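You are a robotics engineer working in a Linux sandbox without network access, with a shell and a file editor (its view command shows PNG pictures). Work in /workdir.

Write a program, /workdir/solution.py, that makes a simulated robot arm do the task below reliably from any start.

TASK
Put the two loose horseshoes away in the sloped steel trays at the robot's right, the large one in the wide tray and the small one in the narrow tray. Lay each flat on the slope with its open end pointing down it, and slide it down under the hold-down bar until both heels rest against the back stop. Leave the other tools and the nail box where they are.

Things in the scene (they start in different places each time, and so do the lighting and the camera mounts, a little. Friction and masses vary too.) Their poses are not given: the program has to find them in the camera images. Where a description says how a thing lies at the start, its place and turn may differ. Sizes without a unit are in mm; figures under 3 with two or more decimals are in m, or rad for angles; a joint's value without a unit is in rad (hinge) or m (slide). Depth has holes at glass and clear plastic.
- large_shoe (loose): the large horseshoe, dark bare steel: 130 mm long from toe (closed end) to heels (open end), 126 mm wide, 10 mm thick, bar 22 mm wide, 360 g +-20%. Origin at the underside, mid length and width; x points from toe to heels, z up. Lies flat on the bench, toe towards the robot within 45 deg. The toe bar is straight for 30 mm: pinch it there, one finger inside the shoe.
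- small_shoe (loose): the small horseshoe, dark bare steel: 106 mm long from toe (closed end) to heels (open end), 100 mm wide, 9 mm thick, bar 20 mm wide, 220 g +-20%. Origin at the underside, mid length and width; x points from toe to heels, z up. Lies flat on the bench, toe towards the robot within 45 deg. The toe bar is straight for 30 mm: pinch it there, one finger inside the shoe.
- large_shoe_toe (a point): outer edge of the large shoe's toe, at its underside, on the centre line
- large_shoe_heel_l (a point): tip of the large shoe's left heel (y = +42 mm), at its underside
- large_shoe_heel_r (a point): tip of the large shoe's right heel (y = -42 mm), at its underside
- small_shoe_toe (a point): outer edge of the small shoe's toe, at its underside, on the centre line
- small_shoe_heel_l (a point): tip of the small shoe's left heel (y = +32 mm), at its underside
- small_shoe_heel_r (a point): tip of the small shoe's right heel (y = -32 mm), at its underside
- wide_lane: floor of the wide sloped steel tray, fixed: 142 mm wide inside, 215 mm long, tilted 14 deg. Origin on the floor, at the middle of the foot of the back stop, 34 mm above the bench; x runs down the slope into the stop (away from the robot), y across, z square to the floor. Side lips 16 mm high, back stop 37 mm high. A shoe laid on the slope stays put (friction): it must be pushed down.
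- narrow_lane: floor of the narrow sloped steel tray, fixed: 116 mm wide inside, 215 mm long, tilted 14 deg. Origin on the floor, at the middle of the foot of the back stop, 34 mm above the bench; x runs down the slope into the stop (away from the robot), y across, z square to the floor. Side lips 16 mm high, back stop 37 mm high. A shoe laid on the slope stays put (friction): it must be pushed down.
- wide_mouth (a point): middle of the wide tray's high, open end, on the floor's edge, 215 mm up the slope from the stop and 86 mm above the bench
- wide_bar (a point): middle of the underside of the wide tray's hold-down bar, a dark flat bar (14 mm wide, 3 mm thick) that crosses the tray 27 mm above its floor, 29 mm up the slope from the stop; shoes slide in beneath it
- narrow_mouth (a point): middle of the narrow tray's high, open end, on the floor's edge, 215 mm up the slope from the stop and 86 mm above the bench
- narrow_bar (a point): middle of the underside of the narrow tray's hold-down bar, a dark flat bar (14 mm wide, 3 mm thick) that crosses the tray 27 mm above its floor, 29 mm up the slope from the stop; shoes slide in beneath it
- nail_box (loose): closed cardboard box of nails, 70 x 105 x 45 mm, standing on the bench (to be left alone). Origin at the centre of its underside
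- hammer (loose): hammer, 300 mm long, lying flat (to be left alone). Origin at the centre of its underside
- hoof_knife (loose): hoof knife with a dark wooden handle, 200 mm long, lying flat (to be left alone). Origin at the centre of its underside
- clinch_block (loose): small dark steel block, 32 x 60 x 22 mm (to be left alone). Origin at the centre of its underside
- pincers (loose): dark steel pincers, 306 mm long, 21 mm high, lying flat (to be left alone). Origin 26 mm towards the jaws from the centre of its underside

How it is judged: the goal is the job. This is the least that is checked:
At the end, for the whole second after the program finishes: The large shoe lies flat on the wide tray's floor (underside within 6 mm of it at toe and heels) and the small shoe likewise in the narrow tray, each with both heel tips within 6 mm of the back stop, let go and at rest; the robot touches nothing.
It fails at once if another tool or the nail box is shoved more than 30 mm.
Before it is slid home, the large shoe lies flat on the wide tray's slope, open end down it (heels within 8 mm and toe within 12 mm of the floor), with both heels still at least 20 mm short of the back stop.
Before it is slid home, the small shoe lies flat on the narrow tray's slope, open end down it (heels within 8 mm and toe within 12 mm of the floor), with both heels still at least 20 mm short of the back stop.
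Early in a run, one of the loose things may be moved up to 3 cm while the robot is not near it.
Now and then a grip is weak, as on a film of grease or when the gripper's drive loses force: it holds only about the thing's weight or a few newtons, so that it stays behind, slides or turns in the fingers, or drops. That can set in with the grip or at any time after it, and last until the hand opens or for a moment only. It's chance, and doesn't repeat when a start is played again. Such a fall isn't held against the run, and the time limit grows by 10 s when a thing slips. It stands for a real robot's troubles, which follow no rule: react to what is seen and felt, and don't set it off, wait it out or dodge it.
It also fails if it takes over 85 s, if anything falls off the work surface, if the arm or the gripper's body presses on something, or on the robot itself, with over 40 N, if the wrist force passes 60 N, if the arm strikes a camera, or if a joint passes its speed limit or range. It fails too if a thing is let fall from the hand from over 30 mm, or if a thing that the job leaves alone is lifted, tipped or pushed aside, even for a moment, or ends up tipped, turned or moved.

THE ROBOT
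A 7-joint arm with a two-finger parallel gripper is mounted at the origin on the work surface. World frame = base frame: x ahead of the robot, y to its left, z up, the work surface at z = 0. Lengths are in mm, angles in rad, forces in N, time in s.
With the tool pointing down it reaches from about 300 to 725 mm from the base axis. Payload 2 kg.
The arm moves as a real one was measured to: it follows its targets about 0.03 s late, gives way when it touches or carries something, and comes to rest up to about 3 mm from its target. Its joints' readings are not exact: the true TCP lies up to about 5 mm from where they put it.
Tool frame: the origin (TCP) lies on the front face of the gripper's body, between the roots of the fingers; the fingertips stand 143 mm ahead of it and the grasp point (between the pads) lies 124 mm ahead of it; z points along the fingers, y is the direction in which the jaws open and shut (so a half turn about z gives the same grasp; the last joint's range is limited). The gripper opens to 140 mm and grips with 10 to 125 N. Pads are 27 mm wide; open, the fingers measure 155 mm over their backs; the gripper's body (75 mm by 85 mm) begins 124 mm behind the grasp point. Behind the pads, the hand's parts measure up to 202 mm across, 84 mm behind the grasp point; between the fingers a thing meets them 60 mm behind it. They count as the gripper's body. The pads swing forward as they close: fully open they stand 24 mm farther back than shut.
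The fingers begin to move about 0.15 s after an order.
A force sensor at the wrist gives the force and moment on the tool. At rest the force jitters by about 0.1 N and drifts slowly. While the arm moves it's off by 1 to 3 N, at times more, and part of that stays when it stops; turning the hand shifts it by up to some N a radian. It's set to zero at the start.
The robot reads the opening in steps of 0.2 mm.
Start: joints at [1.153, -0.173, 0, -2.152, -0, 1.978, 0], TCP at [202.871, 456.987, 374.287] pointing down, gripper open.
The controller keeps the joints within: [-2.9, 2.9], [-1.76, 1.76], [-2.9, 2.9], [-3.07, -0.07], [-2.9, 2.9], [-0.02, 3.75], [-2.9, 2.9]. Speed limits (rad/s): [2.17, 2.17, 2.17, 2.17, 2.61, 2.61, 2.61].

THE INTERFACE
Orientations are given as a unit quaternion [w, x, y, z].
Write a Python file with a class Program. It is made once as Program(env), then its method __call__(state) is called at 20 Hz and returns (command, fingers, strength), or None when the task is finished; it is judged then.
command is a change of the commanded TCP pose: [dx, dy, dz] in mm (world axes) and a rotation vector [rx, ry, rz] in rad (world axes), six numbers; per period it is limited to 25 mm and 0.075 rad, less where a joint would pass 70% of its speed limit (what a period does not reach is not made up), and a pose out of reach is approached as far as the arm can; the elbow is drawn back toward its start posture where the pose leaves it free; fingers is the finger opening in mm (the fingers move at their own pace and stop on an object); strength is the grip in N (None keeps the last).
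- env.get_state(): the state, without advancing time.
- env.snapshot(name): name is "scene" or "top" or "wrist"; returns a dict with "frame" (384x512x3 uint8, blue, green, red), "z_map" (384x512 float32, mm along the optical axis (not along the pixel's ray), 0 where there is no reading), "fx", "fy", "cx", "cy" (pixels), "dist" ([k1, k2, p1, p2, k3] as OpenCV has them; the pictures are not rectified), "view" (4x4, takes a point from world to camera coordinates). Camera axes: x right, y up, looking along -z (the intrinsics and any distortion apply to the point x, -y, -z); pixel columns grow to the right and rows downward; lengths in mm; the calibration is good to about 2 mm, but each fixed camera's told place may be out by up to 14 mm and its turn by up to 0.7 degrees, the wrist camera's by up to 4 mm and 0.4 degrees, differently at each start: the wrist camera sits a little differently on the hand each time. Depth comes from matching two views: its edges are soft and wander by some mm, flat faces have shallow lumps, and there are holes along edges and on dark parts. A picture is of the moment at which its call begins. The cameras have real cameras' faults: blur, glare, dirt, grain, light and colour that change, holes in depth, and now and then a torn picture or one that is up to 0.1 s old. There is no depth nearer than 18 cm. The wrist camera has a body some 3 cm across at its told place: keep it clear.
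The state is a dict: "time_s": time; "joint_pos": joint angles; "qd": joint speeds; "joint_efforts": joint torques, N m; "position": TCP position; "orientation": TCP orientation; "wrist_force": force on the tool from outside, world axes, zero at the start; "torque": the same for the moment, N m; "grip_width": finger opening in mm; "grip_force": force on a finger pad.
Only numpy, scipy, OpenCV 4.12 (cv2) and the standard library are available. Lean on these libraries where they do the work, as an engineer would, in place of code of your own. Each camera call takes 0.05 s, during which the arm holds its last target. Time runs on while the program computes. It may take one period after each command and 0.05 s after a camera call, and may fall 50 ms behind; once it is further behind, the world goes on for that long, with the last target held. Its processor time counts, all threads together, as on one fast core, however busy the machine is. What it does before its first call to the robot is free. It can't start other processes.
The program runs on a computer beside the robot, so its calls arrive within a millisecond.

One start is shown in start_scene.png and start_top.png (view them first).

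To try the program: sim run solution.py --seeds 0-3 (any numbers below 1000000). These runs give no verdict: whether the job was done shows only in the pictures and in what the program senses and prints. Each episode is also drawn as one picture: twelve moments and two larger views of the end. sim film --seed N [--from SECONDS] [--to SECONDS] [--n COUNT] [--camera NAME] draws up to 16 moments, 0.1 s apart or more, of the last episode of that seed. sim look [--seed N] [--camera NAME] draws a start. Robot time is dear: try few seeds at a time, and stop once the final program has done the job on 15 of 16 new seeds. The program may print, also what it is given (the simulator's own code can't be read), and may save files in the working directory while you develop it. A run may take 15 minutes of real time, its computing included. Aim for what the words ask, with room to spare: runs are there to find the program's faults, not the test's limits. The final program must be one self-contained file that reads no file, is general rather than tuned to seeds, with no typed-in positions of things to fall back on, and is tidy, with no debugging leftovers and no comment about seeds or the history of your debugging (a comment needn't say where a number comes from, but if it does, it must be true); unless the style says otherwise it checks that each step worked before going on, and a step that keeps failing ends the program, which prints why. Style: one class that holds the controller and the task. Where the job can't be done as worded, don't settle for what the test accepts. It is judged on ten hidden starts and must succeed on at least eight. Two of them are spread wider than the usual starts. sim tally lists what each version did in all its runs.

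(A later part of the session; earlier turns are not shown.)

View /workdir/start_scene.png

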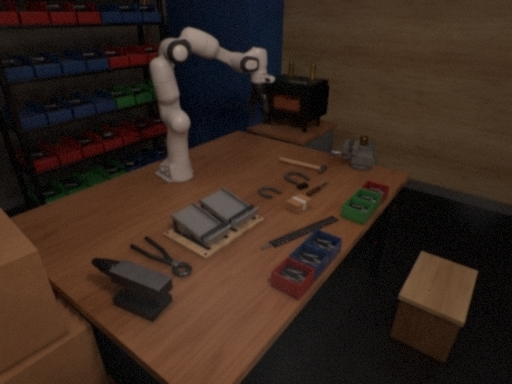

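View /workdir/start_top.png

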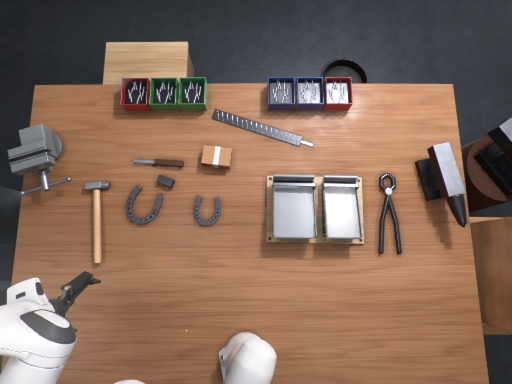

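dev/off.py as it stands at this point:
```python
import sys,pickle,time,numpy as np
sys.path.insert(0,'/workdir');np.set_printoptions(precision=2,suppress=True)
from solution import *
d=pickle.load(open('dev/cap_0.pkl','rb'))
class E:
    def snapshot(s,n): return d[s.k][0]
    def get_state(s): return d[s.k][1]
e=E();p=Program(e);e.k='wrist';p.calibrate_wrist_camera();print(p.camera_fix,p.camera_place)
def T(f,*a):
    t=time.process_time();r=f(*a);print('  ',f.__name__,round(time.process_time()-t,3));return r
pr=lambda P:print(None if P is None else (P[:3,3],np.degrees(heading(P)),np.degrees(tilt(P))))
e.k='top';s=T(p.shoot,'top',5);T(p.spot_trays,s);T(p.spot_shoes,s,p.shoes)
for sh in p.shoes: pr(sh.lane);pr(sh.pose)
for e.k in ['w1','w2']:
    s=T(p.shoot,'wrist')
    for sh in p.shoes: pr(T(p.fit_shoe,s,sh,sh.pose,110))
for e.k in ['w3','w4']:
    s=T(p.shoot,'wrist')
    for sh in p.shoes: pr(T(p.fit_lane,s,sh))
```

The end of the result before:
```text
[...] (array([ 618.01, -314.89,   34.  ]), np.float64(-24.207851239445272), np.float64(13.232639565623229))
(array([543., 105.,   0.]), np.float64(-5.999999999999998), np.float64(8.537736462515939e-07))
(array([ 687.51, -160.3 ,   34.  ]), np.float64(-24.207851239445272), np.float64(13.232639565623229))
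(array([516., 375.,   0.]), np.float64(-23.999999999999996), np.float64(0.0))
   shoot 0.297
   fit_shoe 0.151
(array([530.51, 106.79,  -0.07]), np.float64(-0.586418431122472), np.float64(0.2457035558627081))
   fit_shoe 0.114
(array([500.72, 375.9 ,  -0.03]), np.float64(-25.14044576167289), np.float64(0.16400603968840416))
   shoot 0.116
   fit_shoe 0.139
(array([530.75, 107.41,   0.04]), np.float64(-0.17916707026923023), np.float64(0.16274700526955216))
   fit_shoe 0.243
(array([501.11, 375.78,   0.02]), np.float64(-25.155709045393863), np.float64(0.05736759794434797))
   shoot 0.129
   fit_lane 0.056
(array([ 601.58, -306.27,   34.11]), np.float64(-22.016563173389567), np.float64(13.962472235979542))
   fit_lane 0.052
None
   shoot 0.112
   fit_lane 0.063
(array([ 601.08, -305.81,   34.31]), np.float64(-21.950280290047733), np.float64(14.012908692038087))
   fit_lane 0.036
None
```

```bash
cd /workdir; cat >> dev/off.py <<'E'
for e.k in ['wrist','w1','w2','w3','w4']:
    p.camera_fix[:]=0;p.calibrate_wrist_camera();print(p.camera_fix,p.camera_place,p.state['grip_width'])
    s=p.capture('wrist',1);x,y,z=local(p.hand(),s.points).T;m=(z>-55)&(z<-34)
    print(np.percentile(y[m&(y>0)],[10,30,50,70,90]),np.percentile(y[m&(y<0)],[10,30,50,70,90]))
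E
OMP_NUM_THREADS=1 python3 dev/off.py | tail -10
cat > dev/mk.py <<'E'
# builds an instrumented copy of the solution
import sys
extra=open(sys.argv[1]).read() if len(sys.argv)>1 else ''
open('/workdir/dev/trial.py','w').write(open('/workdir/solution.py').read()+'''
import pickle,os,time
np.set_printoptions(precision=1,suppress=True,linewidth=200)
Base=Program
def pp(P): return 'None' if P is None else f"{P[:3,3]} yaw {np.degrees(heading(P)):.1f} tilt {np.degrees(tilt(P)):.1f}"
class Program(Base):
    def __init__(s,env):
        s.log=[];s.shots=[];s.tag='';Base.__init__(s,env)
    def __call__(s,st):
        r=Base.__call__(s,st)
        s.log.append((st['time_s'],s.tag,s.hand()[:3,3],s.goal[:3,3],s.force(),st['grip_width'],st['grip_force'],st['joint_pos'],st['torque']))
        if r is None:
            n=len([f for f in os.listdir('/workdir/dev') if f.startswith('log_')])
            pickle.dump((s.log,s.shots),open(f'/workdir/dev/log_{n}.pkl','wb'));print('log',n,'fix',s.camera_fix,'q7',np.array([min(l[7][6] for l in s.log),max(l[7][6] for l in s.log)]))
        return r
    def shoot(s,name,count=3):
        r=Base.shoot(s,name,count);s.shots.append(dict(t=s.state['time_s'],depth=r.depth,red=r.red.astype(np.uint8),matrix=r.matrix,pose=r.pose,state=s.state,fits=[]));return r
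    def fit_shoe(s,shot,shoe,guess,reach):
        r=Base.fit_shoe(s,shot,shoe,guess,reach);s.shots[-1]['fits'].append((shoe.name,guess,reach,r))
        s.say(f"  [{len(s.shots)-1}] {shoe.name} {pp(r)}"+('' if r is None else f" | vs guess {pp(np.linalg.inv(guess)@r)}"));return r
    def fit_lane(s,shot,shoe):
        r=Base.fit_lane(s,shot,shoe);s.say(f"  [{len(s.shots)-1}] lane {pp(r)}"+('' if r is None else f" | vs guess {pp(np.linalg.inv(shoe.lane)@r)}"));return r
    def creep(s,*a,**k):
        s.tag='creep';r=yield from Base.creep(s,*a,**k);s.tag=''
        s.say(f"  creep {r} at {s.hand()[:3,3]} F {s.force()}");return r
'''+extra)
E
python3 dev/mk.py; sim run dev/trial.py --seeds 0
```

```text
[-1.81  1.83  0.  ] [ -83.98  -24.75 -224.36] 140.104
[67.67 67.99 68.23 68.55 71.19] [-76.76 -74.72 -72.63 -71.61 -71.14]
[-2.19  1.06  0.  ] [ -83.5   -24.02 -224.33] 140.104
[68.49 68.76 68.99 69.3  71.82] [-76.01 -73.86 -71.82 -70.81 -70.51]
[-1.65  1.88  0.  ] [ -84.06  -24.74 -224.31] 140.104
[67.67 67.95 68.17 68.45 71.25] [-77.01 -74.62 -72.71 -71.57 -71.12]
[-1.59  1.01  0.  ] [ -84.32  -23.92 -224.4 ] 140.104
[68.45 68.82 69.04 69.34 71.87] [-76.15 -73.85 -71.88 -70.94 -70.55]
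[-1.77  1.98  0.  ] [ -83.94  -24.83 -224.22] 140.104
[67.46 67.8  68.08 68.39 70.93] [-76.97 -74.78 -72.73 -71.61 -71.16]
seed 0: ran (49.93 s, 3.88 s of it while the program computed)
  peaks (forces smoothed over 0.04 s; joint_speed as a share of its limit): {'wrist_N': 16.47, 'joint_speed': 0.49}
  printed:
      5.3 s    [1] lane [ 667.2 -152.9   34.2] yaw -23.6 tilt 14.0 | vs guess [-15.2  -2.1  -3.5] yaw 0.4 tilt 0.3
      7.1 s    [2] lane [ 601.4 -306.3   34.2] yaw -22.2 tilt 14.0 | vs guess [-13.    2.1  -3. ] yaw 1.8 tilt 0.6
      9.5 s    [3] large [540.5 119.8  -0. ] yaw -0.2 tilt 0.0 | vs guess [-2.5 14.8 -0. ] yaw -0.2 tilt 0.0
     11.1 s    [4] large [541.1 120.   -0. ] yaw -0.1 tilt 0.1 | vs guess [0.5 0.1 0. ] yaw 0.2 tilt 0.1
     12.9 s    creep True at [486.9 119.6   1.4] F [-5.8 -3.2 14.5]
     16.5 s    [5] large [ 492.7 -262.1   92. ] yaw -22.1 tilt 14.8 | vs guess [-0.7  0.3 -3.1] yaw 0.1 tilt 0.8
     19.4 s    creep True at [ 440.2 -241.2   83.2] F [ 0.1 -0.8  9.8]
     20.7 s    [6] large [ 488.7 -260.5   64.8] yaw -22.1 tilt 14.0 | vs guess [ 1.6 -0.1  0.4] yaw 0.1 tilt 0.1
     20.7 s  large shoe lies on the slope, 60 mm short of the stop
     24.3 s    creep False at [ 504.7 -267.4   71.4] F [-11.3   2.5   6.5]
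     25.2 s  large shoe: the push ended -1 mm short of the stop
     27.5 s    [7] large [ 543.8 -282.6   49.8] yaw -21.9 tilt 14.0 | vs guess [0.8 0.2 0.1] yaw 0.2 tilt 0.0
     27.5 s    [7] lane [ 601.8 -306.6   34.3] yaw -22.2 tilt 13.9 | vs guess [ 0.5 -0.2  0.2] yaw -0.0 tilt 0.1
     27.5 s  large shoe is home, heel gap -0.1 mm
     30.8 s    [8] small [501.  377.    0.1] yaw -24.0 tilt 0.1 | vs guess [-14.5  -4.3   0.1] yaw -0.0 tilt 0.1
     32.3 s    [9] small [501.8 377.8   0.1] yaw -24.0 tilt 0.0 | vs guess [0.4 1.1 0. ] yaw 0.0 tilt 0.0
     34.0 s    creep True at [462.  394.2   2.5] F [-7.4 -4.  11.8]
     38.0 s    [10] small [ 570.1 -111.5   89.7] yaw -26.1 tilt 14.2 | vs guess [-0.9  0.1 -1.7] yaw -2.4 tilt 0.2
     41.1 s    creep True at [527.9 -94.5  77.6] F [-0.6 -2.2  4. ]
     41.9 s    [11] small [ 566.5 -109.4   61.9] yaw -24.1 tilt 14.1 | vs guess [ 1.9 -0.5  0.4] yaw -0.5 tilt 0.1
     41.9 s  small shoe lies on the slope, 60 mm short of the stop
     45.3 s    creep False at [ 591.2 -121.3   63.1] F [-11.2   3.1   5.5]
     46.1 s  small shoe: the push ended -1 mm short of the stop
     48.4 s    [12] small [ 621.4 -132.5   46.8] yaw -23.8 tilt 14.2 | vs guess [1.2 0.4 0.1] yaw -0.2 tilt 0.3
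     48.4 s    [12] lane [ 667.7 -152.9   34.4] yaw -23.5 tilt 13.9 | vs guess [0.3 0.3 0.3] yaw 0.1 tilt 0.1
     48.4 s  small shoe is home, heel gap -0.7 mm
     48.4 s  both shoes are home
    log 0 fix [-1.8  1.9  0. ] q7 [0.  2.8]
seed 0 drawn, picture: /workdir/pics/film_2_0.png
1 run
```

View /workdir/pics/film_2_0.png

```bash
cd /workdir; cat > dev/lg.py <<'E'
import pickle,sys,numpy as np
np.set_printoptions(precision=1,suppress=True,linewidth=200)
log,_=pickle.load(open(f'/workdir/dev/log_{sys.argv[1]}.pkl','rb'))
for l in log[::int(sys.argv[4]) if len(sys.argv)>4 else 1]:
    if float(sys.argv[2])<=l[0]<=float(sys.argv[3]): print(f'{l[0]:.2f}',l[1],l[2],l[3]-l[2],'F',l[4],f'{l[5]:.1f} {l[6]:.0f}')
E
python3 dev/lg.py 0 11.1 25.3
```

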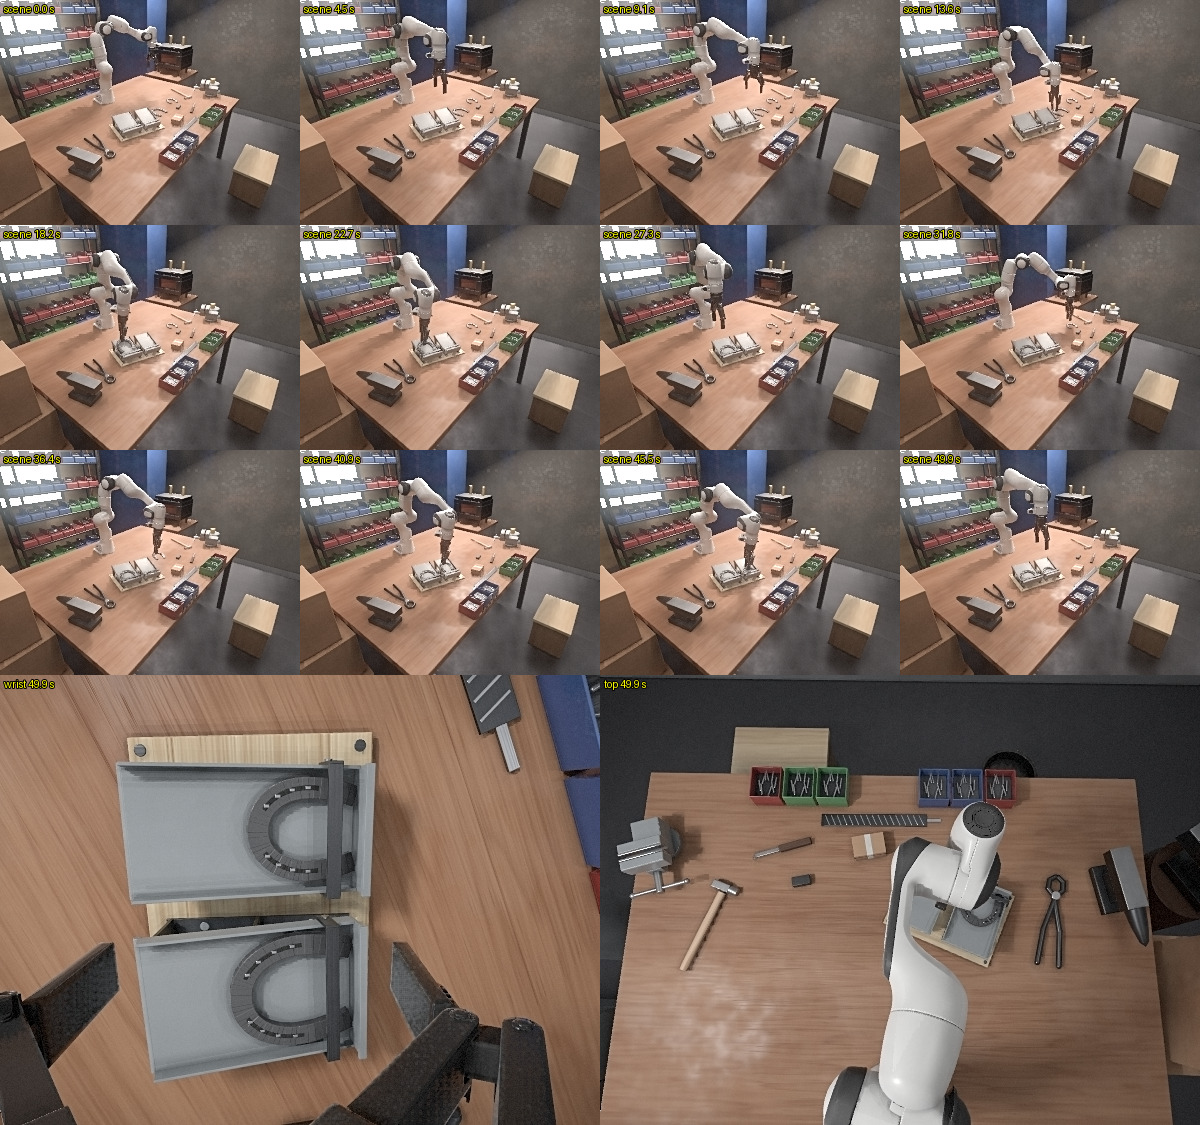

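```text
11.40  [485.9 119.7  54.4] [  0.7   0.3 -18.5] F [ 0.2 -1.8  1.8] 44.1 0
11.45  [484.8 119.7  50.3] [  1.8   0.3 -28. ] F [-0.  -2.4  3.4] 44.1 0
11.50  [483.8 119.9  40. ] [  2.7   0.2 -25.1] F [-0.1 -2.1  1.4] 44.1 0
11.55  [483.1 119.9  24.8] [  3.4   0.1 -10.8] F [-0.9 -1.8 -0.2] 44.1 0
11.60  [483.1 120.   10.3] [3.5 0.1 3.6] F [-1.4 -1.5 -5.1] 44.1 0
11.65  [484.1 119.9   2.8] [ 2.5  0.1 11.2] F [ 0.2 -1.6 -5.2] 44.1 0
11.70  [485.9 119.8   3.4] [ 0.7  0.2 10.5] F [-0.6 -2.6 -3.3] 44.1 0
11.75  [488.3 120.    9.6] [-1.7  0.1  4.4] F [ 1.2 -3.3 -1.3] 44.1 0
11.80  [488.9 119.9  17.4] [-2.3  0.1 -3.5] F [ 0.4 -1.6  1.9] 44.1 0
11.85  [487.4 119.8  23.1] [-0.8  0.2 -9.2] F [-0.4 -2.3  4.2] 44.1 0
11.90  [485.3 119.9  24. ] [  1.2   0.2 -10.1] F [ 0.7 -1.5  3.2] 44.1 0
11.95  [483.3 119.9  20.1] [ 3.2  0.2 -6.1] F [ 1.  -1.9  1.6] 44.1 0
12.00  [482.9 119.7  13.7] [3.6 0.4 0.3] F [-0.5 -2.3 -1.1] 44.1 0
12.05  [484.6 119.5   7.9] [1.9 0.6 6.1] F [-0.2 -1.1 -3.3] 44.1 0
12.10  [486.9 119.3   5.3] [-0.3  0.8  8.7] F [ 0.2 -1.7 -3.7] 44.1 0
12.15  [488.7 119.3   6.9] [-2.1  0.8  7.1] F [ 1.2 -2.2 -2.7] 44.1 0
12.20  [489.9 119.7  11.6] [-3.4  0.3  2.4] F [ 1.1 -2.7  0.3] 44.1 0
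12.25  [489.1 120.4  16.9] [-2.5 -0.4 -2.9] F [ 0.8 -0.3  1.1] 44.1 0
12.30  [487.  121.1  20.4] [-0.5 -1.  -6.5] F [-0.4 -0.8  1.9] 44.1 0
12.35  [485.3 121.4  20.8] [ 1.2 -1.3 -6.8] F [ 0.4 -0.3  1.9] 44.1 0
12.40 creep [484.  120.8  18. ] [ 2.6 -0.7 -5.2] F [-1.5 -0.5  0.5] 44.1 0
12.45 creep [483.7 119.8  13.8] [ 2.8  0.2 -2.1] F [-2.  -1.3  0.7] 44.1 0
12.50 creep [484.6 119.1  10. ] [2.  1.  0.6] F [-0.2 -0.8 -1.1] 44.1 0
12.55 creep [485.5 118.8   7.7] [1.  1.3 1.9] F [-0.1 -1.3 -0.6] 44.1 0
12.60 creep [486.1 119.    6.9] [0.4 1.1 1.6] F [ 0.5 -1.4 -0.3] 44.1 0
12.65 creep [486.5 119.7   7. ] [0.1 0.4 0.4] F [ 0.1 -1.3  0.4] 44.1 0
12.70 creep [486.6 120.4   7.1] [-0.  -0.3 -0.9] F [ 0.1 -1.5  0.5] 44.1 0
12.75 creep [486.2 120.7   6.7] [ 0.3 -0.6 -1.5] F [-0.7 -1.3  0.9] 44.1 0
12.80 creep [486.  120.5   5.6] [ 0.6 -0.4 -1.5] F [-0.5 -0.9  0.4] 44.1 0
12.85 creep [486.1 120.1   4.1] [ 0.5 -0.  -1.2] F [-0.5 -1.4  0.3] 44.1 0
12.90 creep [486.3 119.7   2.5] [ 0.2  0.4 -0.7] F [-0.1 -1.5 -0.3] 44.1 0
12.95  [486.9 119.6   1.4] [-0.4  0.4  1.5] F [-5.8 -3.2 14.5] 43.9 8
13.00  [486.8 119.7   1.6] [-0.2  0.4  1.4] F [ 0.2 -2.4  0.8] 44.1 1
13.05  [486.8 119.8   1.6] [-0.2  0.3  1.4] F [ 0.  -1.7  0.1] 44.1 0
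13.10  [486.8 119.9   1.6] [-0.2  0.1  1.4] F [ 0.1 -1.3 -0.1] 44.1 0
13.15  [486.8 120.    1.6] [-0.2  0.   1.4] F [ 0.2 -1.6 -0. ] 44.1 0
13.20  [487.1 120.1   1.7] [-0.5 -0.1  1.3] F [-0.1 -1.4  0.3] 44.1 0
13.25  [487.5 120.2   1.9] [-1.  -0.1  1. ] F [ 0.1 -1.4 -0. ] 44.1 0
13.30  [487.7 120.2   2.3] [-1.1 -0.1  0.6] F [ 0.5 -1.7 -0.5] 44.1 0
13.35  [487.5 120.1   2.8] [-0.9 -0.1  0.1] F [ 0.4 -1.6  0.3] 44.1 0
13.40  [487.  120.1   3.2] [-0.4 -0.  -0.2] F [ 0.1 -1.5  0.1] 44.1 0
13.45  [486.3 120.    3.4] [ 0.2  0.1 -0.4] F [-0.5 -1.1  0.6] 44.1 0
13.50  [486.  120.    3.4] [ 0.5  0.1 -0.4] F [-0.5 -1.3  0. ] 44.1 0
13.55  [486.  120.    3.4] [ 0.6  0.  -0.4] F [-0.3 -1.3  0. ] 44.1 0
13.60  [486.1 120.    3.4] [ 0.5  0.1 -0.4] F [-0.3 -1.4 -0.2] 44.1 0
13.65  [486.1 119.9   3.4] [ 0.4  0.1 -0.4] F [-0.2 -1.3 -0.1] 44.1 0
13.70  [486.1 119.9   3.4] [ 0.4  0.2 -0.4] F [-0.  -1.4 -0. ] 44.1 0
13.75  [486.1 119.9   3.4] [ 0.4  0.2 -0.4] F [-0.3 -1.4  0. ] 34.2 0
13.80  [487.2 120.1   3.8] [-0.7 -0.1 -0.9] F [-10.7  -2.9  16.8] 22.2 28
13.85  [486.2 120.1   4.5] [ 0.4 -0.  -1.6] F [-0.2 -1.6 -0.7] 18.1 70
13.90  [486.1 120.    4.3] [ 0.4  0.  -1.3] F [-0.1 -1.3 -0.9] 18.1 69
13.95  [486.2 120.    4.2] [ 0.4  0.  -1.2] F [-1.7 -1.6  3.6] 18.1 70
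14.00  [486.2 120.    4.2] [0.4 0.  1.5] F [-1.4 -1.5  3.6] 18.1 70
14.05  [486.2 120.1   4.3] [ 0.3 -0.   6.8] F [-0.6 -1.2 -1.8] 18.1 69
14.10  [486.3 120.1   5. ] [ 0.2 -0.  14.2] F [ 0.  -0.8 -4.4] 18.1 69
14.15  [486.1 119.9   8. ] [ 0.5  0.1 22.1] F [-0.3 -0.  -7.8] 18.1 69
14.20  [485.8 119.7  15. ] [ 0.6 -0.6 28.1] F [-0.6 -1.1 -8.5] 18.1 69
14.25  [486.3 119.5  26.8] [-0.2 -3.5 30.6] F [ 0.3 -1.7 -8.8] 18.1 70
14.30  [487.1 118.8  42.7] [-1.6 -8.1 30.4] F [ 0.6  1.1 -5.9] 17.9 70
14.35  [487.1 116.4  60.8] [ -2.4 -13.3  26.6] F [ 0.9  1.2 -4.7] 17.9 70
14.40  [486.  111.2  78.9] [ -2.4 -18.1  20.8] F [ 1.2 -0.4 -3.3] 17.9 70
14.45  [484.1 102.7  95. ] [ -2.  -22.   14.3] F [-0.1  2.5 -2.5] 17.9 70
14.50  [482.   90.9 107.5] [ -1.5 -25.2   8.6] F [0.6 2.7 0.4] 17.9 70
14.55  [480.   76.1 116. ] [ -1.3 -27.    4.8] F [ 1.1  1.2 -1.3] 17.9 70
14.60  [478.   59.1 120.6] [ -1.2 -26.9   3.4] F [-0.5  1.2 -1.5] 17.9 70
14.65  [476.   40.7 122.5] [ -1.1 -25.8   3.4] F [-1.  -1.9 -2. ] 17.9 70
14.70  [474.   22.1 123.2] [ -1.  -24.7   3. ] F [ 0.5 -1.2 -5.5] 17.9 70
14.75  [471.8   4.1 123.7] [ -0.8 -24.4   1.9] F [-0.2 -2.3 -3.4] 17.9 70
14.80  [469.5 -13.3 124. ] [ -0.4 -24.8   0.7] F [-0.5 -1.3 -2. ] 17.9 70
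14.85  [467.2 -30.2 123.8] [ -0.1 -25.5  -0.1] F [-1.6 -0.6 -4.7] 17.9 70
14.90  [465.  -47.3 122.9] [  0.1 -26.2  -0.2] F [-1.8 -1.8 -4.8] 17.9 70
14.95  [463.  -64.6 121.5] [  0.2 -26.6   0.1] F [-1.2 -1.8 -4.2] 17.9 70
15.00  [461.1 -82.3 119.8] [  0.1 -26.6   0.5] F [-1.1 -2.1 -5. ] 17.9 70
15.05  [ 459.2 -100.2  118.1] [  0.  -26.5   0.8] F [-1.3 -2.3 -2.9] 17.9 70
15.10  [ 457.3 -118.   116.7] [ -0.  -26.3   1. ] F [-0.9  0.7 -2.6] 17.9 70
15.15  [ 455.3 -135.8  115.4] [  0.  -26.3   1. ] F [-1.8  0.6 -4.2] 17.9 70
15.20  [ 453.2 -153.4  114.2] [  0.1 -26.4   0.9] F [ 0.3 -1.7 -4.6] 17.9 70
15.25  [ 451.1 -171.   113. ] [  0.4 -25.4   1. ] F [ 0.3  0.1 -4.5] 17.9 70
15.30  [ 449.1 -188.5  111.7] [  0.9 -22.    1.2] F [-1.6 -1.5 -4.8] 17.9 70
15.35  [ 447.3 -205.1  110.4] [  1.4 -16.9   1.7] F [ 0.5 -4.  -5.7] 17.9 70
15.40  [ 445.9 -219.7  109.2] [  1.8 -11.5   2.4] F [-0.1 -4.5 -2.8] 17.9 70
15.45  [ 444.9 -231.   108.1] [ 2.  -6.6  3.1] F [ 0.5 -3.5 -3.4] 17.9 70
15.50  [ 444.4 -238.9  107.4] [ 2.1 -2.7  3.5] F [-0.1 -4.6 -3.6] 17.9 70
15.55  [ 444.2 -243.6  107.2] [2.1 0.5 3.6] F [-0.5 -4.6 -5.1] 17.9 70
15.60  [ 444.4 -245.6  107.4] [1.9 2.5 3.4] F [ 0.2 -3.9 -4.3] 17.9 70
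15.65  [ 444.9 -245.2  107.8] [1.5 2.2 3. ] F [ 0.2 -3.2 -4.1] 17.9 70
15.70  [ 445.5 -243.7  108.1] [0.8 0.7 2.7] F [-0.1 -1.4 -3.9] 17.9 70
15.75  [ 446.2 -242.2  108.4] [ 0.1 -0.8  2.4] F [ 0.7 -1.2 -4.4] 17.9 70
15.80  [ 446.5 -241.3  108.7] [-0.2 -1.7  2.1] F [-0.  -0.3 -4.6] 17.9 70
15.85  [ 446.6 -241.3  109.3] [-0.3 -1.7  1.5] F [-0.1 -0.5 -4.5] 17.9 70
15.90  [ 446.5 -242.2  110.2] [-0.2 -0.8  0.6] F [ 0.1 -1.  -4.4] 17.9 70
15.95  [ 446.2 -243.5  111. ] [ 0.1  0.4 -0.2] F [-0.2 -1.4 -3.9] 17.9 70
16.00  [ 446.  -244.2  111.4] [ 0.3  1.2 -0.6] F [-0.4 -2.  -3.5] 17.9 70
16.05  [ 446.  -244.2  111.3] [ 0.4  1.1 -0.5] F [-0.5 -2.1 -4.2] 17.9 70
16.10  [ 446.1 -243.7  111.2] [ 0.2  0.6 -0.4] F [ 0.  -1.3 -3.9] 17.9 70
16.15  [ 446.3 -243.2  111.1] [-0.   0.1 -0.3] F [-0.2 -1.1 -4.4] 17.9 70
16.20  [ 446.4 -242.9  111. ] [-0.1 -0.2 -0.2] F [-0.2 -1.3 -4.4] 17.9 70
16.25  [ 446.4 -242.9  110.9] [-0.1 -0.2 -0.1] F [-0.1 -1.3 -4.1] 17.9 70
16.30  [ 446.3 -243.1  110.9] [ 0.1 -0.  -0.1] F [-0.2 -1.6 -4.3] 17.9 70
16.35  [ 446.1 -243.3  110.8] [ 0.2  0.2 -0. ] F [-0.4 -1.6 -4.1] 17.9 70
16.40  [ 446.1 -243.4  110.9] [ 0.1  0.4 -1.6] F [-0.4 -1.4 -4.2] 17.9 70
17.13  [ 446.1 -243.2  110.9] [-0.2  0.2 -3.2] F [-0.1 -1.3 -3.5] 17.9 70
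17.18  [ 446.1 -243.2  110.3] [-0.3  0.1 -4.2] F [-0.3 -1.2 -3.5] 17.9 70
17.23  [ 446.1 -243.3  109. ] [-0.4  0.2 -2.9] F [ 0.4 -1.9 -3.6] 17.9 70
17.28  [ 445.7 -243.4  107.3] [ 0.   0.3 -1.2] F [-0.5 -1.3 -4.4] 17.9 70
17.33  [ 444.8 -243.3  106.3] [ 1.   0.2 -0.1] F [-0.9 -1.4 -5.1] 17.9 70
17.38  [ 444.3 -243.2  106. ] [1.4 0.1 0.1] F [-1.  -1.8 -4.7] 17.9 70
17.43  [ 444.8 -243.2  106.2] [ 0.9  0.1 -0.1] F [-0.7 -2.  -4.8] 17.9 70
17.48  [ 445.6 -243.   106.5] [ 0.1 -0.1 -0.4] F [ 0.  -1.4 -4.8] 17.9 70
17.53  [ 446.3 -242.6  106.8] [-0.5 -0.6 -0.7] F [ 0.2 -1.1 -4.9] 17.9 70
17.58  [ 446.5 -242.3  106.8] [-0.7 -0.9 -0.7] F [-0.1 -1.  -4.1] 17.9 70
17.63  [ 446.3 -242.4  106.8] [-0.6 -0.7 -0.7] F [-0.1 -0.7 -4.7] 17.9 70
17.68  [ 445.9 -243.1  106.7] [-0.2 -0.  -0.6] F [-1.  -1.  -4.2] 17.9 70
17.73  [ 445.5 -243.8  106.7] [ 0.2  0.7 -0.6] F [-0.8 -1.4 -4.4] 17.9 70
17.78  [ 445.3 -244.1  106.6] [ 0.4  1.  -0.5] F [-0.7 -2.  -4.2] 17.9 70
17.83  [ 445.3 -243.9  106.6] [ 0.4  0.8 -0.4] F [-0.6 -1.6 -4.1] 17.9 70
17.88  [ 445.6 -243.2  106.4] [ 0.2  0.1 -0.3] F [-0.2 -1.2 -4.2] 17.9 70
17.93  [ 445.8 -242.4  106.3] [-0.1 -0.7 -0.2] F [-0.3 -0.7 -3.9] 17.9 70
17.98  [ 446.  -242.   106.2] [-0.3 -1.2 -0.1] F [-0.4 -0.7 -4.3] 17.9 70
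18.03  [ 446.  -242.2  106.2] [-1.4 -0.4 -5.2] F [-0.3 -1.  -3.9] 17.9 70
18.08  [ 445.6 -242.7  105.5] [-2.2  0.5 -9.8] F [ 0.7 -1.4 -2.1] 17.9 70
18.13  [ 444.5 -242.9  102.7] [ -2.3   1.2 -12.1] F [-0.9 -2.2 -1.6] 17.9 70
18.18  [ 442.6 -242.5   97.3] [-0.5  0.8 -6.7] F [-1.1 -3.3 -3.3] 17.9 70
18.23  [ 440.8 -241.8   90.9] [ 1.4  0.1 -0.3] F [-2.2 -2.7 -6.8] 17.9 70
18.28  [ 440.  -241.3   86.6] [ 2.2 -0.4  4. ] F [-0.9 -1.2 -7.5] 17.9 70
18.33  [ 440.7 -241.3   85.8] [ 1.4 -0.4  4.8] F [-0.8 -1.2 -6.3] 17.9 70
18.38  [ 443.  -241.9   88. ] [-0.8  0.3  2.5] F [ 0.6 -0.9 -4.3] 17.9 70
18.43  [ 445.1 -242.7   91.6] [-3.   1.1 -1. ] F [-0.  -1.5 -3.2] 17.9 70
18.48  [ 445.2 -242.7   94.8] [-3.   1.1 -4.2] F [ 0.8 -2.4 -2.7] 17.9 70
18.53  [ 443.2 -242.1   95.8] [-1.1  0.4 -5.2] F [-0.7 -1.5 -1.2] 17.9 70
18.58  [ 441.1 -241.4   94.6] [ 1.1 -0.3 -4. ] F [-0.9 -1.1 -2.4] 17.9 70
18.63  [ 439.5 -240.9   92. ] [ 2.6 -0.8 -1.4] F [-1.6 -0.5 -4.5] 17.9 70
18.68  [ 439.6 -240.8   89.2] [ 2.6 -0.9  1.4] F [-1.6 -0.9 -5.3] 17.9 70
18.73  [ 441.2 -241.3   87.4] [ 1.  -0.4  3.1] F [-0.1 -1.5 -5. ] 17.9 70
18.78  [ 442.9 -241.7   87.3] [-0.8  0.   3.3] F [-0.1 -1.1 -4.5] 17.9 70
18.83  [ 443.9 -242.    88.5] [-1.8  0.3  2.1] F [-0.  -0.2 -4.6] 17.9 70
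18.88  [ 444.2 -242.3   90.2] [-2.1  0.6  0.4] F [ 0.6 -1.  -3.8] 17.9 70
18.93  [ 443.4 -242.3   91.8] [-1.2  0.6 -1.2] F [ 0.4 -1.1 -4. ] 17.9 70
18.98 creep [ 442.  -242.1   92.6] [-0.1  0.5 -3.1] F [-0.5 -1.8 -3.6] 17.9 70
19.03 creep [ 441.2 -241.9   92.4] [ 0.5  0.4 -3.9] F [-0.9 -1.6 -3.7] 17.9 70
19.08 creep [ 440.6 -241.5   91.6] [ 0.8  0.1 -4.2] F [-0.8 -1.8 -4.4] 17.9 70
19.13 creep [ 440.3 -240.9   90.4] [ 0.8 -0.4 -4.1] F [-1.  -1.8 -3.8] 17.9 70
19.18 creep [ 440.5 -240.6   88.9] [ 0.4 -0.5 -3.7] F [-1.  -1.4 -3.5] 17.9 70
19.23 creep [ 440.9 -240.7   87.5] [-0.2 -0.4 -3.3] F [-0.9 -0.9 -3.8] 17.9 70
19.28 creep [ 441.  -240.9   86.2] [-0.6 -0.1 -3.1] F [-0.7 -1.3 -4.4] 17.9 70
19.33 creep [ 440.9 -241.1   85. ] [-0.7  0.2 -3. ] F [-0.6 -1.8 -4.9] 17.9 70
19.38 creep [ 440.5 -241.2   84.1] [-0.6  0.4 -3.1] F [-0.5 -1.7 -4.5] 17.9 70
19.43  [ 440.2 -241.2   83.2] [ 0.2  0.2 -0. ] F [ 0.1 -0.8  9.8] 18.1 72
19.48  [ 440.4 -241.3   83.3] [-0.   0.3 -0.1] F [-0.5 -1.4 -4.4] 17.9 70
19.53  [ 440.6 -241.3   83.4] [-0.2  0.3 -0.2] F [-0.4 -1.5 -4.1] 17.9 70
19.58  [ 440.8 -241.2   83.4] [-0.4  0.2 -0.3] F [ 0.  -1.3 -4.1] 17.9 70
19.63  [ 440.9 -241.2   83.5] [-0.5  0.2 -0.3] F [-0.1 -1.1 -4. ] 17.9 70
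19.68  [ 440.9 -241.2   83.5] [-0.5  0.2 -0.3] F [-0.3 -1.2 -4.2] 17.9 70
19.73  [ 440.8 -241.2   83.4] [-0.4  0.3 -0.3] F [-0.2 -1.3 -3.8] 17.9 70
19.78  [ 440.8 -241.3   83.4] [-0.4  0.3 -0.3] F [-0.  -1.2 -3.9] 17.9 70
19.83  [ 440.8 -241.3   83.4] [-0.4  0.3 -0.3] F [-0.3 -1.3 -4.1] 17.9 70
19.88  [ 440.8 -241.3   83.4] [-0.4  0.3 -0.2] F [-0.3 -1.3 -3.9] 17.9 70
19.93  [ 440.8 -241.3   83.4] [-0.4  0.3 -0.2] F [-0.3 -1.2 -4.2] 17.9 70
19.98  [ 440.8 -241.3   83.4] [-0.4  0.3 -0.2] F [-0.4 -1.4 -4. ] 17.9 70
20.03  [ 440.8 -241.2   83.4] [-0.4  0.3 -0.2] F [-0.1 -1.4 -4. ] 17.9 70
20.08  [ 440.8 -241.2   83.4] [-0.4  0.3 -0.2] F [-0.4 -1.3 -4. ] 17.9 70
20.13  [ 440.8 -241.2   83.4] [-0.4  0.3 -0.2] F [-0.3 -1.3 -3.9] 17.9 70
20.18  [ 440.8 -241.3   83.4] [-0.4  0.3 -0.2] F [-0.2 -1.3 -4. ] 17.9 70
20.23  [ 440.8 -241.3   83.4] [-0.4  0.3 -0.2] F [-0.2 -1.4 -4. ] 17.9 70
20.28  [ 440.8 -241.3   83.4] [-0.4  0.3 -0.2] F [-0.4 -1.4 -3.8] 17.9 70
20.33  [ 440.8 -241.3   83.3] [-0.4  0.3 -0.2] F [-0.2 -1.3 -3.9] 17.9 70
20.38  [ 440.8 -241.2   83.3] [-0.4  0.3 -0.2] F [-0.2 -1.2 -3.9] 17.9 70
20.43  [ 440.8 -241.2   83.3] [-0.4  0.3 -0.2] F [-0.1 -1.4 -4. ] 17.9 70
20.48  [ 440.9 -241.3   83.5] [-0.5  0.4 -0.3] F [-1.1 -1.  -0.8] 28.1 0
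20.53  [ 442.3 -242.    86.2] [-1.2  0.7 -1.7] F [ 0.  -1.6 -0.5] 37.3 0
21.38  [ 441.9 -241.9   86.3] [-0.1  0.2 -0.5] F [-0.8 -1.1 -0.7] 38.0 0
21.43  [ 441.7 -241.9   87.1] [ 0.8 -0.2  0.1] F [-1.1 -1.  -0.5] 38.0 0
21.48  [ 442.1 -242.1   88.6] [ 0.4 -0.  -1.4] F [-1.2 -1.4 -0.4] 38.0 0
21.53  [ 443.3 -242.5   90.2] [-0.8  0.4 -3. ] F [-0.8 -1.   0.7] 38.0 0
21.58  [ 444.5 -242.9   91. ] [-2.   0.8 -3.8] F [ 0.2 -1.3  0.3] 38.0 0
21.63  [ 444.5 -242.9   90.7] [-2.   0.8 -3.5] F [ 0.1 -1.2  0.4] 38.0 0
21.68  [ 443.2 -242.5   89.7] [-0.7  0.4 -2.5] F [-0.  -0.7  0.2] 38.0 0
21.73  [ 441.5 -242.    88.3] [ 1.  -0.1 -1.1] F [-0.5 -1.1 -0.1] 38.0 0
21.78  [ 441.1 -241.9   87.1] [ 1.5 -0.3  0.1] F [-0.4 -0.7 -0.4] 38.0 0
21.83  [ 441.8 -242.1   86.5] [ 0.7 -0.   0.7] F [ 0.2 -1.  -0.3] 38.0 0
21.88  [ 442.6 -242.2   86.5] [-0.1  0.1  0.7] F [-0.3 -1.5  0.5] 38.0 0
21.93  [ 443.  -242.    86.6] [-0.5 -0.1  0.7] F [-0.2 -1.3  0.7] 38.0 0
21.98  [ 443.1 -242.    86.6] [-0.6 -0.1  0.6] F [-0.4 -1.2  0.1] 38.0 0
22.03  [ 443.1 -242.1   86.6] [-0.6 -0.   0.6] F [-0.3 -1.2  0.3] 38.0 0
22.08  [ 443.  -242.4   86.7] [-0.5  0.3  0.5] F [-0.3 -1.6  0.3] 38.0 0
22.13  [ 442.9 -242.6   86.7] [-0.4  0.5  0.5] F [-0.4 -1.6  0.1] 38.0 0
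22.18  [ 442.6 -242.6   86.9] [-0.1  0.5  0.3] F [-0.4 -1.5 -0.3] 38.0 0
22.23 creep [ 442.5 -242.5   87. ] [ 2.5 -0.7 -0.5] F [-0.7 -1.5  0.3] 38.0 0
22.28 creep [ 443.  -242.4   87.2] [ 4.5 -1.7 -1.3] F [-1.1 -1.  -0.2] 38.0 0
22.33 creep [ 444.6 -242.9   87.4] [ 5.3 -2.3 -2.2] F [-0.4 -0.4  0.6] 38.0 0
22.38 creep [ 447.3 -243.9   87.2] [ 5.1 -2.2 -2.6] F [-0.8 -0.5  0.4] 38.0 0
22.43 creep [ 449.3 -244.8   86.4] [ 5.5 -2.4 -2.5] F [-1.6 -0.3  2.1] 38.0 1
22.48 creep [ 450.3 -245.3   85.6] [ 7.1 -2.9 -2.4] F [-3.6 -0.4  4.4] 38.0 2
22.53 creep [ 451.6 -246.    85.3] [ 8.2 -3.2 -2.7] F [-3.3  0.1  2.1] 38.0 1
22.58 creep [ 454.7 -247.5   84.4] [ 7.6 -2.7 -2.5] F [-3.  -0.5  3.6] 38.0 2
22.63 creep [ 457.4 -248.6   83.7] [ 7.3 -2.6 -2.5] F [-3.8 -1.1  3.9] 38.0 2
22.68 creep [ 460.1 -249.7   83. ] [ 7.1 -2.5 -2.4] F [-3.2 -1.   4.7] 38.0 2
22.73 creep [ 462.4 -250.6   82.4] [ 7.3 -2.7 -2.5] F [-3.6 -0.3  5.2] 38.0 2
22.78 creep [ 464.6 -251.4   81.8] [ 7.6 -2.8 -2.6] F [-3.5 -0.6  4.1] 38.0 2
22.83 creep [ 466.9 -252.3   81.2] [ 7.8 -2.9 -2.7] F [-2.6  0.4  4.5] 38.0 2
22.88 creep [ 469.3 -253.3   80.6] [ 7.9 -3.  -2.4] F [-2.9  0.4  5.3] 38.0 2
22.93 creep [ 471.7 -254.3   80. ] [ 7.9 -3.  -2.4] F [-4.  1.  5.] 38.0 2
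22.98 creep [ 474.3 -255.3   79.3] [ 7.8 -2.9 -2.4] F [-4.5 -0.1  4.6] 38.0 2
23.03 creep [ 476.8 -256.3   78.7] [ 7.9 -3.  -2.2] F [-4.  -0.   5.4] 38.0 2
23.08 creep [ 479.2 -257.3   78.1] [ 8.  -3.  -2.2] F [-4.1 -0.1  5.1] 38.0 2
23.13 creep [ 481.7 -258.4   77.4] [ 7.9 -3.  -1.9] F [-3.   0.   5.4] 38.0 2
23.18 creep [ 484.3 -259.4   76.8] [ 7.8 -3.  -1.9] F [-4.  -0.   3.6] 38.0 2
23.23 creep [ 487.  -260.5   76.1] [ 7.7 -2.9 -1.9] F [-3.4  0.   4.6] 38.0 2
23.28 creep [ 489.5 -261.5   75.4] [ 7.6 -2.9 -1.9] F [-3.5 -0.8  4.3] 38.0 2
23.33 creep [ 491.9 -262.5   74.8] [ 6.2 -2.3 -1.6] F [-3.1  0.1  4.6] 38.0 2
23.38 creep [ 494.1 -263.3   74.2] [ 5.  -1.9 -1. ] F [-2.6 -0.7  5.1] 38.0 2
23.43 creep [ 495.4 -263.9   73.9] [ 4.7 -1.7 -0.9] F [-2.5 -0.4  4. ] 38.0 2
23.48 creep [ 496.6 -264.3   73.6] [ 4.6 -1.7 -0.9] F [-2.3 -0.5  3.2] 38.0 2
23.53 creep [ 497.5 -264.7   73.4] [ 4.6 -1.7 -0.9] F [-2.5  0.   2.3] 38.0 1
23.58 creep [ 498.4 -265.    73.2] [ 4.7 -1.8 -1. ] F [-2.  -0.3  2.8] 38.0 1
23.63 creep [ 499.3 -265.4   72.9] [ 4.7 -1.8 -1. ] F [-2.3 -0.5  2.4] 38.0 1
23.68 creep [ 500.3 -265.7   72.7] [ 4.7 -1.9 -1. ] F [-3.8 -0.6  3. ] 38.0 1
23.73 creep [ 501.4 -266.1   72.4] [ 4.7 -1.9 -1. ] F [-2.7 -0.7  2.9] 38.0 1
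23.78 creep [ 502.5 -266.6   72.1] [ 4.6 -1.9 -1. ] F [-1.9 -0.2  3.2] 38.0 1
23.83 creep [ 503.5 -267.    71.9] [ 4.5 -1.8 -1. ] F [-1.8 -0.6  2.9] 38.0 2
23.88 creep [ 503.6 -267.    71.8] [ 5.4 -2.2 -1.2] F [-3.4 -0.4  2.7] 38.0 2
23.93 creep [ 503.8 -267.1   71.8] [ 6.2 -2.5 -1.4] F [-4.2  0.1  3.9] 38.0 3
23.98 creep [ 503.9 -267.1   71.7] [ 7.1 -2.9 -1.7] F [-5.3  0.4  3.5] 38.0 3
24.03 creep [ 504.  -267.1   71.7] [ 8.  -3.3 -1.9] F [-6.5  0.7  4.1] 38.0 4
24.08 creep [ 504.1 -267.2   71.6] [ 8.8 -3.6 -2.1] F [-7.   1.2  4.4] 38.0 4
24.13 creep [ 504.3 -267.2   71.6] [ 9.7 -4.  -2.3] F [-7.8  1.6  4.8] 38.0 5
24.18 creep [ 504.4 -267.3   71.5] [10.6 -4.4 -2.5] F [-8.8  1.8  5.3] 38.0 5
24.23 creep [ 504.5 -267.3   71.5] [11.5 -4.7 -2.8] F [-9.3  2.3  5.6] 38.0 5
24.28 creep [ 504.6 -267.3   71.5] [12.3 -5.1 -3. ] F [-10.    2.7   6. ] 38.0 6
24.33  [ 504.7 -267.4   71.4] [-5.3  2.1  1.8] F [-11.3   2.5   6.5] 38.0 6
24.38  [ 503.5 -267.    71.6] [-4.2  1.7  1.5] F [ 0.3 -2.   1.4] 38.0 1
24.43  [ 503.3 -267.1   72.2] [-3.9  1.8  1. ] F [-0.3 -2.2  0.1] 38.0 0
24.48  [ 502.1 -266.6   73.4] [-2.7  1.3 -0.2] F [-1.7 -1.7  0.3] 38.0 0
24.53  [ 499.8 -265.3   74.6] [-0.4  0.  -1.4] F [-2.2 -1.4  1.5] 38.0 0
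24.58  [ 498.9 -264.7   74.8] [ 0.4 -0.6 -1.6] F [-0.6 -1.   1. ] 38.0 0
24.63  [ 498.7 -264.6   73.8] [ 0.7 -0.7 -0.6] F [-0.4 -0.9  0.3] 38.0 0
24.68  [ 498.5 -264.8   72.2] [ 0.8 -0.5  1. ] F [-1.  -0.6 -0. ] 38.0 0
24.73  [ 498.9 -265.4   70.9] [0.5 0.1 2.2] F [-1.1 -1.6 -0.7] 38.0 0
24.78  [ 499.5 -266.    70.7] [-0.1  0.7  2.5] F [-1.  -1.6 -0.7] 38.0 0
24.83  [ 500.1 -266.3   71.4] [-0.7  1.1  1.8] F [-0.3 -1.2 -0.8] 38.0 0
24.88  [ 500.8 -266.5   72.5] [-1.5  1.2  0.7] F [-0.  -1.3  0.2] 38.0 0
24.93  [ 501.1 -266.2   73.6] [-1.7  0.9 -0.5] F [-0.4 -1.1  0.1] 38.0 0
24.98  [ 500.6 -265.6   74.4] [-1.2  0.3 -1.2] F [-0.5 -1.6  0.5] 38.0 0
25.03  [ 499.9 -265.2   74.5] [-0.5 -0.1 -1.3] F [ 0.1 -1.4 -0.3] 38.0 0
25.08  [ 499.1 -265.    74. ] [ 0.2 -0.3 -0.8] F [-0.1 -1.2 -0.6] 38.0 0
25.13  [ 498.3 -264.8   73.4] [ 1.  -0.4 -0.2] F [-0.4 -1.5 -0.3] 38.0 0
25.18  [ 498.  -264.9   73.1] [ 1.4 -0.4  0. ] F [-0.7 -1.6 -0.5] 38.0 0
25.23  [ 498.2 -265.2   73.1] [ 1.1 -0.1  0.1] F [ 0.  -2.2  0.2] 38.0 0
25.28  [ 498.5 -265.3   73.1] [ 0.8 -0.   0.1] F [-0.2 -1.8  0.1] 38.0 0
```

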